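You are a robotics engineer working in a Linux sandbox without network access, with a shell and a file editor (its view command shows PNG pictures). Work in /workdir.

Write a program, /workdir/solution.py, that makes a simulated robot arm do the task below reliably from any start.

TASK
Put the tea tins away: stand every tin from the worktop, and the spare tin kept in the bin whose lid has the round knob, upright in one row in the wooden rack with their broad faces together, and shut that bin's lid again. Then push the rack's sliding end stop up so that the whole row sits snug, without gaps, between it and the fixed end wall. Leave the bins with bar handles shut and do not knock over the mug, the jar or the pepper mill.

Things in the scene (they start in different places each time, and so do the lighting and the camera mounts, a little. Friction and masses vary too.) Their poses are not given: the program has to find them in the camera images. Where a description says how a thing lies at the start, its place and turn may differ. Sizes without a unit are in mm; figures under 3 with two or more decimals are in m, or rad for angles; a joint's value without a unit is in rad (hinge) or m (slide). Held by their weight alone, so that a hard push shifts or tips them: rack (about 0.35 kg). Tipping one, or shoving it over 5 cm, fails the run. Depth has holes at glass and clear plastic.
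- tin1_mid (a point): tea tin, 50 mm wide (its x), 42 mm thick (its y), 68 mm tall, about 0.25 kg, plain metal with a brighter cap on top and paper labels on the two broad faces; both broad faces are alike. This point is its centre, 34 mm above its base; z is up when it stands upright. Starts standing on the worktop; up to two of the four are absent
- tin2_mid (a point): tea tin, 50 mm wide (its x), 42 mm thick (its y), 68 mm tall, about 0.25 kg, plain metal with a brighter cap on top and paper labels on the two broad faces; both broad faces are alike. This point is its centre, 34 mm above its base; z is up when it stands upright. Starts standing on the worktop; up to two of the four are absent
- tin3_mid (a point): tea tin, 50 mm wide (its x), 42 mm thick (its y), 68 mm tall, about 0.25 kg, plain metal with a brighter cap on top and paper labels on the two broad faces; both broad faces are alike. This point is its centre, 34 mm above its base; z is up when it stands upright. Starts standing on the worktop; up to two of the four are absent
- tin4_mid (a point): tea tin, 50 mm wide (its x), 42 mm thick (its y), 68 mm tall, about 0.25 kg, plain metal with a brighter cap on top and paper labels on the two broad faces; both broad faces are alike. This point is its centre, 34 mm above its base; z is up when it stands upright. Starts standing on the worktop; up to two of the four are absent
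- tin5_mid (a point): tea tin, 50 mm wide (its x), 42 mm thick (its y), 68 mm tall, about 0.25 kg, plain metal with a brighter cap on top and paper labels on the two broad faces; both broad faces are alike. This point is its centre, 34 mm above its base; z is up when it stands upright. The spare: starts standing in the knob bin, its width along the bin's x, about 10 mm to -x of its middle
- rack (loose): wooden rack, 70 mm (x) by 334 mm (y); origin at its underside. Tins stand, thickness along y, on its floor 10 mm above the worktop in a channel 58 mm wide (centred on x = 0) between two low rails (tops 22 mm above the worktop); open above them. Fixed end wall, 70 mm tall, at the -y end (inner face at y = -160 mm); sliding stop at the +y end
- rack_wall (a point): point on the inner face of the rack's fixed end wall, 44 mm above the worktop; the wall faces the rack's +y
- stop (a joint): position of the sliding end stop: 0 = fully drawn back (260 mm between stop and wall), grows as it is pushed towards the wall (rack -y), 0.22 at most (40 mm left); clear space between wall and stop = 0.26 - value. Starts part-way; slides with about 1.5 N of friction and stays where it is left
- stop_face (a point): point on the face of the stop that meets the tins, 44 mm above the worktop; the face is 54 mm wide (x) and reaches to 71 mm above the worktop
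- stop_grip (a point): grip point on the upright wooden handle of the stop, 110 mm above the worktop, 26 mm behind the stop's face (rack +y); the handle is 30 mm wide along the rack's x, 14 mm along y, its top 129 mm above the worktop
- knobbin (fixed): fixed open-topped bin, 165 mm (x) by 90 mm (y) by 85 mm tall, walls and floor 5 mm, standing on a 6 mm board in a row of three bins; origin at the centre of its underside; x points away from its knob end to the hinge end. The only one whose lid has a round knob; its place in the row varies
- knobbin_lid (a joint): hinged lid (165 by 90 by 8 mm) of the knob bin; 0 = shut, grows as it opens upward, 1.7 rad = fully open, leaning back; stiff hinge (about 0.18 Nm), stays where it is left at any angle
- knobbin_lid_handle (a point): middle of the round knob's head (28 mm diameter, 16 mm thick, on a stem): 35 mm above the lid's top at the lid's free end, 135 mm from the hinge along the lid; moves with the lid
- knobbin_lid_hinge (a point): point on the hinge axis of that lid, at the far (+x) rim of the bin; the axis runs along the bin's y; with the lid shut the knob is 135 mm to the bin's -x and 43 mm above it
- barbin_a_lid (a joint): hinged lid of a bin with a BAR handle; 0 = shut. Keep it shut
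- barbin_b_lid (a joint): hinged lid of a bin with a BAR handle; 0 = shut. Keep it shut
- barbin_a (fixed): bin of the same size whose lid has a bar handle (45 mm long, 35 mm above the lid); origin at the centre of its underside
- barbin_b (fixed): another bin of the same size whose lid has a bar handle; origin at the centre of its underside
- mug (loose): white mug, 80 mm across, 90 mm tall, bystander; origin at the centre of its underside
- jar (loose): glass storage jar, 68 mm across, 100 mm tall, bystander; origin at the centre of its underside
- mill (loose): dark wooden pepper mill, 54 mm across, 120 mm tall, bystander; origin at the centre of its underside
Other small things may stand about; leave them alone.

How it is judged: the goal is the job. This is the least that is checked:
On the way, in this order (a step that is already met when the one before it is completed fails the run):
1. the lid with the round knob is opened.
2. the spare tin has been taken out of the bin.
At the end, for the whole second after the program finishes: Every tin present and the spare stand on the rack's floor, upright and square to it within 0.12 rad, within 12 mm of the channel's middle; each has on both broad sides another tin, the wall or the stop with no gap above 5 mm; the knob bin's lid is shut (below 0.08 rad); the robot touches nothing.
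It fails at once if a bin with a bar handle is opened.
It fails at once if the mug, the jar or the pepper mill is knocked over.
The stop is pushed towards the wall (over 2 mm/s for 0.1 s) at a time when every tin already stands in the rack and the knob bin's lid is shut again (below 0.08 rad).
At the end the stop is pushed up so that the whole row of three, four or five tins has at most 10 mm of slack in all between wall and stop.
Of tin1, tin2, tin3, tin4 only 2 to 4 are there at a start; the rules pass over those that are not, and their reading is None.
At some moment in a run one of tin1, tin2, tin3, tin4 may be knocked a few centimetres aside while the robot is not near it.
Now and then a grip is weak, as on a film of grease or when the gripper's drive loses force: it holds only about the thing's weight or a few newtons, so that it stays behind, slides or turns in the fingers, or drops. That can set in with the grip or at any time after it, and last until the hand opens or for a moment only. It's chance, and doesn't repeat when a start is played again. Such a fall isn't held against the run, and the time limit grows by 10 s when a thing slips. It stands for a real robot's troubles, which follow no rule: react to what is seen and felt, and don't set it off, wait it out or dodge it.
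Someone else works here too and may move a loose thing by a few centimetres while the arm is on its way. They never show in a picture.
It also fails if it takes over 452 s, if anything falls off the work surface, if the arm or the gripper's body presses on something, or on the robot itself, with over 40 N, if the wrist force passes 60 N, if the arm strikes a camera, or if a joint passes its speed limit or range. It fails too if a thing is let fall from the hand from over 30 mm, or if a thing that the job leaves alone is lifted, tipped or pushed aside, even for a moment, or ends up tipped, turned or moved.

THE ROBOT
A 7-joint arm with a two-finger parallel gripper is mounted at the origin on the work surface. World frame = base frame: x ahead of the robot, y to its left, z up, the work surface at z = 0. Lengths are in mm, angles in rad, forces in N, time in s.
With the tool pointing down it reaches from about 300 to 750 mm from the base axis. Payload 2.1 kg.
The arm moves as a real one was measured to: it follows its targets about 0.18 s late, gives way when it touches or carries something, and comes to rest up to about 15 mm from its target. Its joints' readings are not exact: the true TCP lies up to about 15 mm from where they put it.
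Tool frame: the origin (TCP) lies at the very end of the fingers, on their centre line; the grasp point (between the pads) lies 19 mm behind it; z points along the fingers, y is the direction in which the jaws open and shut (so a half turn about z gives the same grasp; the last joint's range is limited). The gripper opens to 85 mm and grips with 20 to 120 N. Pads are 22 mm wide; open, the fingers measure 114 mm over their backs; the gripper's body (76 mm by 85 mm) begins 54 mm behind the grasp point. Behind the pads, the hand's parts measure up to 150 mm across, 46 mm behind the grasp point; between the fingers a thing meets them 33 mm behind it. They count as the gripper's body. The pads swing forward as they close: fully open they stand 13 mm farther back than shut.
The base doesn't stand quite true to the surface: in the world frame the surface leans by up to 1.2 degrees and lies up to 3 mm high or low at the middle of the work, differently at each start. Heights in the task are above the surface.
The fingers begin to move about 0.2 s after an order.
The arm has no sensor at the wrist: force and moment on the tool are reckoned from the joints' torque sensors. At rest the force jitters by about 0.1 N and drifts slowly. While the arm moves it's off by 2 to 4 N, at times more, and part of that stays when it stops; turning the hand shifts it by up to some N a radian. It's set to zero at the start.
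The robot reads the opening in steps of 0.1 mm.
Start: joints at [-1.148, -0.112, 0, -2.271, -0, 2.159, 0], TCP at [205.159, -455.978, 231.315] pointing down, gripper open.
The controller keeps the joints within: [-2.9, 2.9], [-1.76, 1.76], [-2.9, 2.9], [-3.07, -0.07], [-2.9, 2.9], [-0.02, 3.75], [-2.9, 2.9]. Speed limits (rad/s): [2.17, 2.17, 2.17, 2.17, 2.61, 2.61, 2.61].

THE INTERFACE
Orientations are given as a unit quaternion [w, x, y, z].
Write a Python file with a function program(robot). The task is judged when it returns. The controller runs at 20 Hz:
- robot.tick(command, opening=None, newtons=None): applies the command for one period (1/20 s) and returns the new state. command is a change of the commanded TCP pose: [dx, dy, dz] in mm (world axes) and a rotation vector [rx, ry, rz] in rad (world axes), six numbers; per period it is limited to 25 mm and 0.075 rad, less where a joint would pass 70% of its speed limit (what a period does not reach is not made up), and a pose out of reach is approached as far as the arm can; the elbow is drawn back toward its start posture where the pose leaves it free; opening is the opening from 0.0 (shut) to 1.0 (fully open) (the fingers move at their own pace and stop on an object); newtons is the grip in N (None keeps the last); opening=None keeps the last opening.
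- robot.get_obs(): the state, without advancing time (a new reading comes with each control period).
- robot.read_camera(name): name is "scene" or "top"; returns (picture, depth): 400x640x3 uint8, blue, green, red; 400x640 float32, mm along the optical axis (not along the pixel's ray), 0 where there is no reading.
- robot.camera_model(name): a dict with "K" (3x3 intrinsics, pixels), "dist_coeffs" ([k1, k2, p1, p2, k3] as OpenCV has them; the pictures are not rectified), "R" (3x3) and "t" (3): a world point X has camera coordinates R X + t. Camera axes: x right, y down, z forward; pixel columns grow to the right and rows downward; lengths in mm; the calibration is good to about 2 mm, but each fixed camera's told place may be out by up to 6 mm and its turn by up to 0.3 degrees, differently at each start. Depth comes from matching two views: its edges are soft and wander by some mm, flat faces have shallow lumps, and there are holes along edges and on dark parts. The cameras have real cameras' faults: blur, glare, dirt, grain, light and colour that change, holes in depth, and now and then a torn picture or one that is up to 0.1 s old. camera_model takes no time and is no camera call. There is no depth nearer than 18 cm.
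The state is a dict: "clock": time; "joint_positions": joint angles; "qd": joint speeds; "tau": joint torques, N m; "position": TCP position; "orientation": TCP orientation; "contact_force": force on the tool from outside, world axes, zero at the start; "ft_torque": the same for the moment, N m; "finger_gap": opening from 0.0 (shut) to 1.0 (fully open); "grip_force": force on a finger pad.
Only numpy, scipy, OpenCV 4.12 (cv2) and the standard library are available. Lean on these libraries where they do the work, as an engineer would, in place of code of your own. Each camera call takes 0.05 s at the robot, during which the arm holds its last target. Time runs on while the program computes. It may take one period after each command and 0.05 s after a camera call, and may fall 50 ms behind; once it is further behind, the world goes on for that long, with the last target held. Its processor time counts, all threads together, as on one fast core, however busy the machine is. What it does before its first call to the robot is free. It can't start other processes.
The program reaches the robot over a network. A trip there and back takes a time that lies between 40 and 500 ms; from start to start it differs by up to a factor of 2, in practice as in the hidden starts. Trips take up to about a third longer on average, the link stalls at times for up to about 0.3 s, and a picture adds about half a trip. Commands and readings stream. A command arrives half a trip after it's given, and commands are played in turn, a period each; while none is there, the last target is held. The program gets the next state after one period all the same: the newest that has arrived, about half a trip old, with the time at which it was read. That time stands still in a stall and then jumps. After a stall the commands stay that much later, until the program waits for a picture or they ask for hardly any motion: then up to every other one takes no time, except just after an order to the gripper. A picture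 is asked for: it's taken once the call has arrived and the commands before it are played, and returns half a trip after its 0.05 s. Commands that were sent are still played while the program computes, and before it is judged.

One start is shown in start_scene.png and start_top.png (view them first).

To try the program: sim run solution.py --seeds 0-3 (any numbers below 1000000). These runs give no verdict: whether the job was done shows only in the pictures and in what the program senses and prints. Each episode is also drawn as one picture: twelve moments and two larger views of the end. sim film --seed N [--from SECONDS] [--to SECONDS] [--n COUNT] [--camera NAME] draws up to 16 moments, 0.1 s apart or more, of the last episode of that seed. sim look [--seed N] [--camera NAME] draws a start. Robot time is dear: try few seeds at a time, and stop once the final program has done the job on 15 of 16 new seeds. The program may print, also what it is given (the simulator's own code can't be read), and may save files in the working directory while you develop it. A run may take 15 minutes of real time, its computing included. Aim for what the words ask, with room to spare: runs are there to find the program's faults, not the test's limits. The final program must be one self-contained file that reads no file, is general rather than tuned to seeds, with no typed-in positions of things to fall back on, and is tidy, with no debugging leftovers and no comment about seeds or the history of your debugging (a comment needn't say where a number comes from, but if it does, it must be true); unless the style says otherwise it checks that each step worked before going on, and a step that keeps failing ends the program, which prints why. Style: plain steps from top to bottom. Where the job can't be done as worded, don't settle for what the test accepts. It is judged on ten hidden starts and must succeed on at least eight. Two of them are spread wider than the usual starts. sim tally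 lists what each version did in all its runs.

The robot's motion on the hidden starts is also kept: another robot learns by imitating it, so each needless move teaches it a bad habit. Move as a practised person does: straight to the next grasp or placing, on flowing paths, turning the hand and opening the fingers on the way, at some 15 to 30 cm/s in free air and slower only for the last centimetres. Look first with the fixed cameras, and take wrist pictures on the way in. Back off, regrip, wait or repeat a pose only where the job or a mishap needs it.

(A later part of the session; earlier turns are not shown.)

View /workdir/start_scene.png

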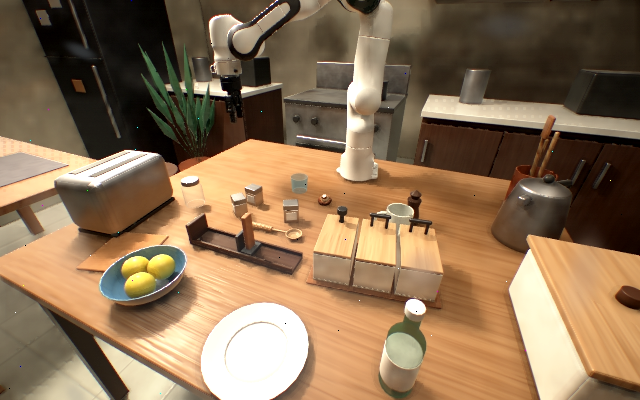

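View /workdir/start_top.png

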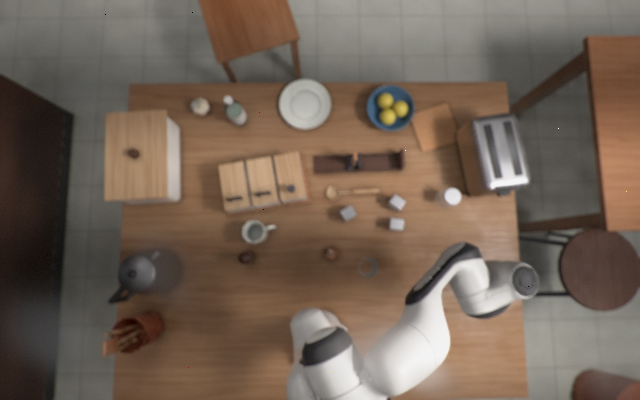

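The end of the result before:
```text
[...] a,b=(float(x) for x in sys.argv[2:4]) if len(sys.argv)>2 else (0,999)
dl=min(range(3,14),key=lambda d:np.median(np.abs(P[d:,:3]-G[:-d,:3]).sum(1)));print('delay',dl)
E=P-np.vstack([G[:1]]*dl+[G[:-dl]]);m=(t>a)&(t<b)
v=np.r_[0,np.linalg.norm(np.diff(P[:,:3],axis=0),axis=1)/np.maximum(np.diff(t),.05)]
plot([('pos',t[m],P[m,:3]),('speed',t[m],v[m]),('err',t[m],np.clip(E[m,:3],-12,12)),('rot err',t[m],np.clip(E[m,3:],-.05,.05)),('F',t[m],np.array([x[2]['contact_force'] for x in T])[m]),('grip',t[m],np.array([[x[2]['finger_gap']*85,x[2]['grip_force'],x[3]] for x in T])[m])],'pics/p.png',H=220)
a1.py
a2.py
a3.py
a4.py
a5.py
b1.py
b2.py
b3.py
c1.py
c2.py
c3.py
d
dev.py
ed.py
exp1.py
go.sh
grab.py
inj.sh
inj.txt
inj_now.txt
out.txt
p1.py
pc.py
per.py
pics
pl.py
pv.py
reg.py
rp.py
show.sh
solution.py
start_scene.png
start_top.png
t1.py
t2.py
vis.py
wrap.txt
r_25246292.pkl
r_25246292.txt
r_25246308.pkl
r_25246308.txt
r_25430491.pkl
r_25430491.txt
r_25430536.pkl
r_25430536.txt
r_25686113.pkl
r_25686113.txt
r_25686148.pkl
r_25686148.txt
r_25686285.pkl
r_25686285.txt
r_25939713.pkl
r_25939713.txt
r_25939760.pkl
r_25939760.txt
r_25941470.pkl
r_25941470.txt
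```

```bash
cd /workdir && tail -5 solution.py; cat inj.txt; cat d/r_25941470.txt | cut -c1-220; ls -la d/r_259*
```

```bash
cd /workdir && cat d/r_25939760.txt | cut -c1-200; sim tally
```

```text
def program(robot):
    try:
        put_tins_away(Job(robot))
    except Failure as reason:
        print("Stopped:", reason)
# ---- dev mishap injection
_N = [0]; _SLIP = [0, None]
_PLAN = PLAN
_tk2 = Arm.tick
def _tick2(self, *a):
    if _SLIP[1] and _SLIP[1](self): _SLIP[:] = [9, None]; _say('INJECT slip', self.goal)
    if _SLIP[0]:
        _SLIP[0] -= 1; f = self.robot.tick
        self.robot = type('P', (), {'tick': staticmethod(lambda c, o, n: f(c, 0.66, n)), 'real': self.robot})
        _tk2(self, *a); self.robot = self.robot.real
    else: _tk2(self, *a)
Arm.tick = _tick2
_pl = Job.place
def _place(self, depth):
    k = _PLAN[_N[0]] if _N[0] < len(_PLAN) else None; _N[0] += 1; arm = self.arm; p0 = arm.goal.copy()
    if k in ('face', 'side', 'face2', 'side2'):
        s = self.free_spots()[0]; yaw = arm.goal[3]; sg = -1 if k[-1] == '2' else 1
        ax = np.array([np.cos(yaw), np.sin(yaw)]) if k[:4] == 'face' else np.array([-np.sin(yaw), np.cos(yaw)])
        self.travel(self.route(pose_at([*s, 130], yaw))); self.travel([(pose_at([*s, 130], yaw, sg * .85 * ax), FAST), (pose_at([*s, 52 if k[:4] == 'face' else 62], yaw, sg * .85 * ax), STEADY)])
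        arm.hold(.3); arm.release(85.); arm.hold(.4); arm.move([(backed(arm.goal, 70), STEADY), (pose_at([*s, 170], yaw), FAST)])
        d = hand_axes(pose_at([0, 0, 0], yaw, sg * .85 * ax))[:, 2]; _say('INJECT topple; cap towards', -d[:2] / np.hypot(*d[:2])); _LOG.setdefault('caps', []).append((len(_LOG['pics']), s, -d))
        raise TinLost(arm.goal)
    if k == 'lift': _SLIP[1] = lambda a: True
    if k == 'mid': _SLIP[1] = lambda a: apart(a.goal, p0) > 25
    if k == 'hover': n0 = len(_LOG['pics']); _SLIP[1] = lambda a: len(_LOG['pics']) > n0
    if k == 'near': _SLIP[1] = lambda a: abs(to_local([*a.goal[:2], 0], self.rack)[0]) < 55
    if k == 'full': self.travel(self.route(pose_at([*self.rack[:2], 190], arm.goal[3]))); return False
    return _pl(self, depth)
Job.place = _place

_ce = cap_end
def cap_end(view, middle, axes):
    r = _ce(view, middle, axes); d = _LOG['caps'][-1][2] if _LOG.get('caps') else r
    _LOG.setdefault('lying', []).append((len(_LOG['pics']), middle, axes, np.sign(axes[:, 2] @ d))); _say('INJECT cap right', r @ d > 0)
    return axes[:, 2] * np.sign(axes[:, 2] @ d) if CHEAT else r
CHEAT = False
  0.7 see_rack True [ 603.13 -229.38  -10.2   122.58] cpu 0.02
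  0.7 see_hand True [ -0.41   8.44 -11.42   1.33  -1.12  -0.56] track [0.   0.   0.   0.01 0.01 0.  ] cpu 0.03
  0.7 survey None [ 603.13 -229.38   -0.1   122.58] [448.78 368.95   0.71] [array([453.9 , -81.79,   1.63,   0.  ,   0.  ,   0.  ]), array([ 453.33, -209.42,    1.86,    0.  ,    0.  ,    0.  ]), array([ 481.8 , -298.81,
  0.7 >> swing_lid 1.6
  5.4 see_hand True [-11.03   1.23 -10.85  -0.83   3.6   -1.9 ] track [ 0.44  3.03 -4.06  0.12  0.52  0.85] cpu 0.03
  5.4 see_lid None 0.0 cpu 0.01
  6.9 wait_for_grip 26.96 25.96 track [ 1.42  0.75 -2.6   0.02  0.04  0.21] 
  9.2 settle None track [-1.09 -3.82  1.12 -0.74 -0.37  0.72] F [ 2.29 -7.77  2.45] 26.96 
  9.5 swing_lid None 1.58 
  9.5 >> pick [453.9  -81.79   1.63   0.     0.     0.  ]
 13.0 see_hand True [-10.38   8.05 -10.93   1.36   3.49  -2.04] track [ 0.22 -2.83 -2.32  0.23 -1.    0.29] cpu 0.02
 13.0 see_tin_again None [486.44 -64.97   1.68   0.     0.     0.  ] cpu 0.20
 13.0 see_rack True [ 603.14 -229.82  -10.6   123.08] cpu 0.02
 13.0 see_row True 0.0 0 cpu 0.00
 14.8 wait_for_grip 49.0 61.7 track [ 1.09  0.01 -1.31  0.35 -0.59 -0.1 ] 
 14.8 pick Grasp(room=np.float64(19.138733456348735), pose=array([486.44, -64.97,  34.  ,  -1.46,   0.  ,   0.  ]), gap=74.0, depth=34, across=50.0) 1.58 
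 20.8 INJECT topple; cap towards [-0.99 -0.11]
 21.1 >> recover [ 352.5  -133.5   170.     -1.46    0.      0.  ]
 22.0 see_hand True [-4.59 10.44 -7.17  0.35  0.72 -1.71] track [-32.42  29.39 -92.12  -2.39  -6.26  -1.74] cpu 0.03
 22.0 see_rack True [ 602.82 -229.95  -10.54  123.05] cpu 0.02
 22.0 see_row True 0.0 0 cpu 0.00
 22.0 recover None 1.58 
 22.0 >> pick [ 378.89 -125.5     1.73    0.      0.      0.  ]
 23.5 see_hand True [-4.83  9.79 -7.94  2.54  0.54 -2.35] track [-31.81  28.37 -84.94  -1.37  -6.42  -3.33] cpu 0.02
 23.5 see_tin_again None [ 383.57 -125.07    1.87    0.      0.      0.  ] cpu 0.02
 23.5 see_rack True [ 603.11 -229.97  -10.55  122.68] cpu 0.02
 23.5 see_row True 0.0 0 cpu 0.00
 24.6 MOVE STOPPED [ 383.57 -125.07   34.     -1.27    0.      0.  ] [-13.55   0.73  53.36] 74.01768149882903
-rw-r--r-- 1 agent agent 67108864 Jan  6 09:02 d/r_25939713.pkl
-rw-r--r-- 1 agent agent    12961 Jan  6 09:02 d/r_25939713.txt
-rw-r--r-- 1 agent agent 39046526 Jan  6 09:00 d/r_25939760.pkl
-rw-r--r-- 1 agent agent     7205 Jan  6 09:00 d/r_25939760.txt
-rw-r--r-- 1 agent agent 11187893 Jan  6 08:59 d/r_25941470.pkl
-rw-r--r-- 1 agent agent     2206 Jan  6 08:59 d/r_25941470.txt
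```

```text
  1.0 see_rack True [680.45 -22.49  -4.07 158.09] cpu 0.02
  1.0 see_hand True [  3.44   6.32 -10.23  -0.39  -1.64  -0.15] track [ 0.  0.  0.  0. -0. -0.] cpu 0.03
  1.0 survey None [680.45 -22.49  -0.04 158.09] [363.25 416.83   0.72] [array([442.97, -97.72,   2.11,   0.  ,   0.  ,   0.  ]), array([ 458.19, -341.81,    1.73,    0.  ,    0.  ,    0.  ]), array([ 
  1.0 >> swing_lid 1.6
  5.9 see_hand True [ -8.44   0.04 -11.81  -1.21   3.02  -1.75] track [ 0.17  3.73 -4.33  0.11  0.49  1.08] cpu 0.03
  5.9 see_lid None 0.01 cpu 0.00
  7.5 wait_for_grip 26.96 25.29 track [ 3.07 -0.51 -2.36 -0.01 -0.17  0.07] 
  9.9 settle None track [ 0.72 -5.39  1.72 -2.01 -0.84  0.3 ] F [2.62 2.69 4.1 ] 26.96 
 10.2 swing_lid None 1.58 
 10.2 >> pick [540.66 -53.18  -0.02   0.     0.     0.  ]
 13.8 see_hand True [ -7.95   8.17 -12.86   0.49   2.42  -2.67] track [-0.6  -2.47 -2.71  0.29 -0.74  0.29] cpu 0.02
 13.8 see_tin_again None [540.67 -53.19  -0.02   0.     0.     0.  ] cpu 0.02
 13.8 see_rack True [680.47 -22.11  -4.   157.36] cpu 0.02
 13.8 see_row True 0.0 0 cpu 0.00
 15.5 wait_for_grip 49.0 62.42 track [ 1.65  0.88 -1.98 -0.02  0.11  0.02] 
 15.5 pick Grasp(room=np.float64(19.96183204650879), pose=array([540.67, -53.19,  34.  ,  -3.16,   0.  ,   0.  ]), gap=74.0, depth=34, across=50.0) 1.58 
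 20.9 INJECT topple; cap towards [0.02 1.  ]
 21.2 >> recover [562.5  -49.5  170.    -3.16   0.     0.  ]
 22.2 see_hand True [ -6.62   9.72 -13.91   1.41   2.17  -3.06] track [-2.34 -0.08 -0.09  0.06  0.1   0.02] cpu 0.02
 22.2 see_rack True [680.31 -22.08  -4.03 157.36] cpu 0.02
 22.2 see_row True 0.0 0 cpu 0.00
 25.0 see_hand True [  0.27  13.99 -12.58   3.34   1.61  -2.96] track [-2.74 -0.   -0.03  0.22 -0.54  0.03] cpu 0.02
 25.0 see_rack True [680.37 -22.29  -4.08 157.58] cpu 0.02
 25.0 see_row True 0.0 0 cpu 0.00
 25.6 >> find_stray [562.5  -49.5  170.    -3.16   0.     0.  ]
 25.6 find_stray (array([570.28, -23.05,  19.52]), array([[-1.  , -0.01,  0.09],
       [ 0.09, -0.02,  1.  ],
       [-0.01,  1.  ,  0.02]])) 1.58 
 25.6 INJECT cap right True
 25.6 >> stand_up [570.28 -23.05  19.52] [[-1.   -0.01  0.09]
 [ 0.09 -0.02  1.  ]
 [-0.01  1.    0.02]] [0.09 1.   0.02]
 29.6 see_hand True [ -7.9    8.6  -13.21   1.     2.36  -3.68] track [ 0.47  0.85 -2.62  0.11  0.27  0.19] cpu 0.03
 31.2 wait_for_grip 48.49 62.13 track [ 0.57 -1.11 -0.46  0.53 -0.94 -0.19] 
 36.7 settle None track [-1.15  2.24 -0.37  0.52 -0.6   0.51] F [2.49 7.4  3.54] 48.49 
 38.3 >> recover [ 352.5  -301.5    18.     -0.71    0.     -0.  ]
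 39.4 see_hand True [ -6.18  11.7  -13.24   2.71   3.16  -4.16] track [-0.62  4.29  2.64  0.06 -0.   -0.44] cpu 0.02
 39.4 see_rack True [680.39 -22.49  -4.09 157.78] cpu 0.02
 39.4 see_row True 0.0 0 cpu 0.00
 42.0 see_hand True [ -7.97   4.97 -14.01   1.22   3.37  -3.52] track [-1.26  0.04  1.87 -0.34 -0.47 -0.48] cpu 0.03
 42.0 see_rack True [680.35 -22.25  -3.95 157.71] cpu 0.02
 42.0 see_row True 0.0 0 cpu 0.00
 42.6 >> find_stray [ 352.5  -301.5    18.     -0.71    0.     -0.  ]
 42.6 find_stray (array([ 354.48, -293.23,   19.58]), array([[-0.76, -0.07,  0.65],
       [ 0.65,  0.02,  0.76],
       [-0.06,  1.  ,  0.03]])) 1.58 
 42.6 INJECT cap right False
 42.6 >> stand_up [ 354.48 -293.23   19.58] [[-0.76 -0.07  0.65]
 [ 0.65  0.02  0.76]
 [-0.06  1.    0.03]] [-0.65 -0.76 -0.03]
 46.5 see_hand True [-0.27 12.76 -9.24  4.71  2.9  -1.13] track [-0.4   0.58 -5.55 -0.76  0.96  2.02] cpu 0.03
 48.1 wait_for_grip 49.52 61.25 track [-0.72  1.31 -2.7   0.7  -0.45  1.84] 
 52.8 settle None track [-2.08  0.18  5.72 -2.96  0.38 -0.21] F [-6.81  0.51 11.89] 49.52 
 55.0 >> recover [562.5   13.5   33.    -3.12  -0.79  -0.02]
 56.0 see_hand True [ -5.33  10.89 -10.78   2.39   1.61  -2.05] track [-1.88  4.46  1.12  0.48  4.27 -0.17] cpu 0.02
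 56.0 see_rack True [680.24 -22.19  -4.04 157.33] cpu 0.02
 56.0 see_row True 0.0 0 cpu 0.00
 56.0 recover None 1.58 
 56.0 >> pick [553.72  12.19   3.13   0.     0.     0.  ]
 57.5 see_hand True [ -5.82   8.63 -10.44   1.23   1.4   -2.18] track [-3.35 -2.44  0.16  0.19 -1.06  0.21] cpu 0.02
 57.5 see_tin_again None [553.57  12.11   3.13   0.     0.     0.  ] cpu 0.02
 57.5 see_rack True [680.46 -22.42  -4.03 157.98] cpu 0.02
 57.5 see_row True 0.0 0 cpu 0.00
 59.2 wait_for_grip 48.8 63.31 track [-3.17 -2.51  3.36  0.13 -0.61 -0.56] 
 59.2 pick Grasp(room=np.float64(17.990108489990234), pose=array([553.57,  12.11,  34.  ,  -3.16,   0.  ,   0.  ]), gap=74.0, depth=34, across=50.0) 1.58 
 59.2 >> place 34
 61.4 see_hand True [-3.88  8.53 -6.24  2.24  0.02 -2.27] track [-4.87  0.6  -1.44 -3.63 -0.4   1.06] cpu 0.02
 61.4 see_rack True [680.41 -22.43  -4.04 157.57] cpu 0.02
 61.4 see_row True 0.0 0 cpu 0.00
 61.4 see_held_tin [-3.22  1.05  2.47 -0.03] cpu 0.01
 62.8 MOVE STOPPED [ 675.67 -165.49   43.57   -3.18   -0.03    0.  ] [-5.16  1.24  7.33] 48.798360655737696
 63.4 settle None track [-4.68  2.82 10.33 -2.75 -0.87 -0.69] F [-3.93  0.15  6.78] 48.8 
 65.0 see_hand True [ -1.75   7.78 -10.69   2.74   0.6   -2.22] track [-1.33  3.63  1.14  0.54  1.    0.02] cpu 0.02
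 65.0 see_rack True [679.98 -22.59  -4.48 157.33] cpu 0.02
 65.0 see_row True 0.0 0 cpu 0.00
 65.0 see_held_tin [-2.19  0.19  2.78 -0.01] cpu 0.01
 66.7 settle None track [-5.09  4.25 17.2  -3.34 -1.02 -1.2 ] F [-5.81  1.19  8.73] 48.8 
 68.3 see_hand True [ -1.25   6.66 -10.55   2.68   0.45  -2.7 ] track [-1.14  2.59  0.25  0.7   0.22  0.25] cpu 0.02
 68.3 see_rack True [680.36 -23.39  -4.21 157.77] cpu 0.02
 68.3 see_row True 0.0 0 cpu 0.00
 68.3 see_held_tin [-2.69  1.09  2.6  -0.04] cpu 0.01
 70.0 settle None track [-5.44  6.09 17.8  -3.14 -0.39 -1.46] F [-6.95  2.17 10.26] 48.8 
 71.7 see_hand True [ -1.53   6.54 -10.73   3.17   0.55  -2.47] track [-0.93  2.3   0.07  0.65 -0.07  0.3 ] cpu 0.02
 71.7 see_rack True [680.48 -23.21  -4.01 157.5 ] cpu 0.02
 71.7 see_row True 0.0 0 cpu 0.00
 71.7 see_held_tin [-2.03  0.6   1.94 -0.02] cpu 0.01
 73.4 settle None track [-6.79  6.35 17.88 -3.34  0.28 -1.2 ] F [-5.38  1.79  8.96] 48.8 
 75.1 see_hand True [ -1.29   7.58 -10.84   3.21   0.41  -2.67] track [-0.92  1.88 -0.28  0.58 -0.5   0.31] cpu 0.02
 75.1 see_rack True [680.61 -23.89  -3.6  158.06] cpu 0.02
 75.1 see_row True 0.0 0 cpu 0.00
 75.1 see_held_tin [-1.42  0.84  2.63 -0.03] cpu 0.00
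 76.7 settle None track [-6.84  5.92 17.13 -2.8   0.49 -1.1 ] F [-6.33  1.94  9.82] 48.8 
 78.4 see_hand True [ -1.57   6.84 -10.56   2.64   0.4   -2.36] track [-0.71  2.07 -0.29  0.49 -0.47  0.28] cpu 0.02
 78.4 see_rack True [680.94 -24.16  -3.24 157.55] cpu 0.02
 78.4 see_row True 0.0 0 cpu 0.00
 78.4 see_held_tin [-2.59  0.34  2.37 -0.02] cpu 0.01
 80.1 settle None track [-7.84  4.41 17.44 -1.9   0.61 -0.88] F [-5.73  1.72  9.93] 48.8 
 81.8 see_hand True [ -1.06   7.12 -10.15   2.89   0.37  -2.49] track [-0.52  2.16 -0.41  0.46 -0.55  0.19] cpu 0.02
 81.8 see_rack True [681.18 -24.7   -2.94 157.51] cpu 0.02
 81.8 see_row True 0.0 0 cpu 0.00
 81.8 see_held_tin [-2.39  1.07  2.75 -0.03] cpu 0.00
 83.5 settle None track [-7.22  4.45 17.59 -1.41  0.51 -0.94] F [-6.46  3.19 10.06] 48.8 
version 1, grab.py: 4 runs, on seeds 0-3; peak wrist force 0 N, highest fall 0 mm, largest shift of a thing to be left alone 0 mm
version 2, exp1.py: 2 runs, on seeds 4-5; peak wrist force 2 N, highest fall 0 mm, largest shift of a thing to be left alone 0 mm
version 3, grab.py: 16 runs, on seeds 6-21; peak wrist force 0 N, highest fall 0 mm, largest shift of a thing to be left alone 0 mm
version 4, dev.py: 1 runs, on seeds 0; peak wrist force 60 N, highest fall 0 mm, largest shift of a thing to be left alone 0 mm
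version 5, dev.py: 1 runs, on seeds 1; peak wrist force 28 N, highest fall 38 mm, largest shift of a thing to be left alone 0 mm
version 6, dev.py: 2 runs, on seeds 1-2; peak wrist force 10 N, highest fall 0 mm, largest shift of a thing to be left alone 0 mm
version 7, dev.py: 8 runs, on seeds 3-10; peak wrist force 13 N, highest fall 0 mm, largest shift of a thing to be left alone 2 mm
version 8, dev.py: 4 runs, on seeds 6,8,11-12; peak wrist force 36 N, highest fall 0 mm, largest shift of a thing to be left alone 0 mm
version 9, dev.py: 2 runs, on seeds 13-14; peak wrist force 19 N, highest fall 97 mm, largest shift of a thing to be left alone 0 mm
version 10, dev.py: 3 runs, on seeds 15-17; peak wrist force 12 N, highest fall 9 mm, largest shift of a thing to be left alone 0 mm
version 11, dev.py: 3 runs, on seeds 16-18; peak wrist force 60 N, highest fall 18 mm, largest shift of a thing to be left alone 1 mm
The program as it stands hasn't run.
```

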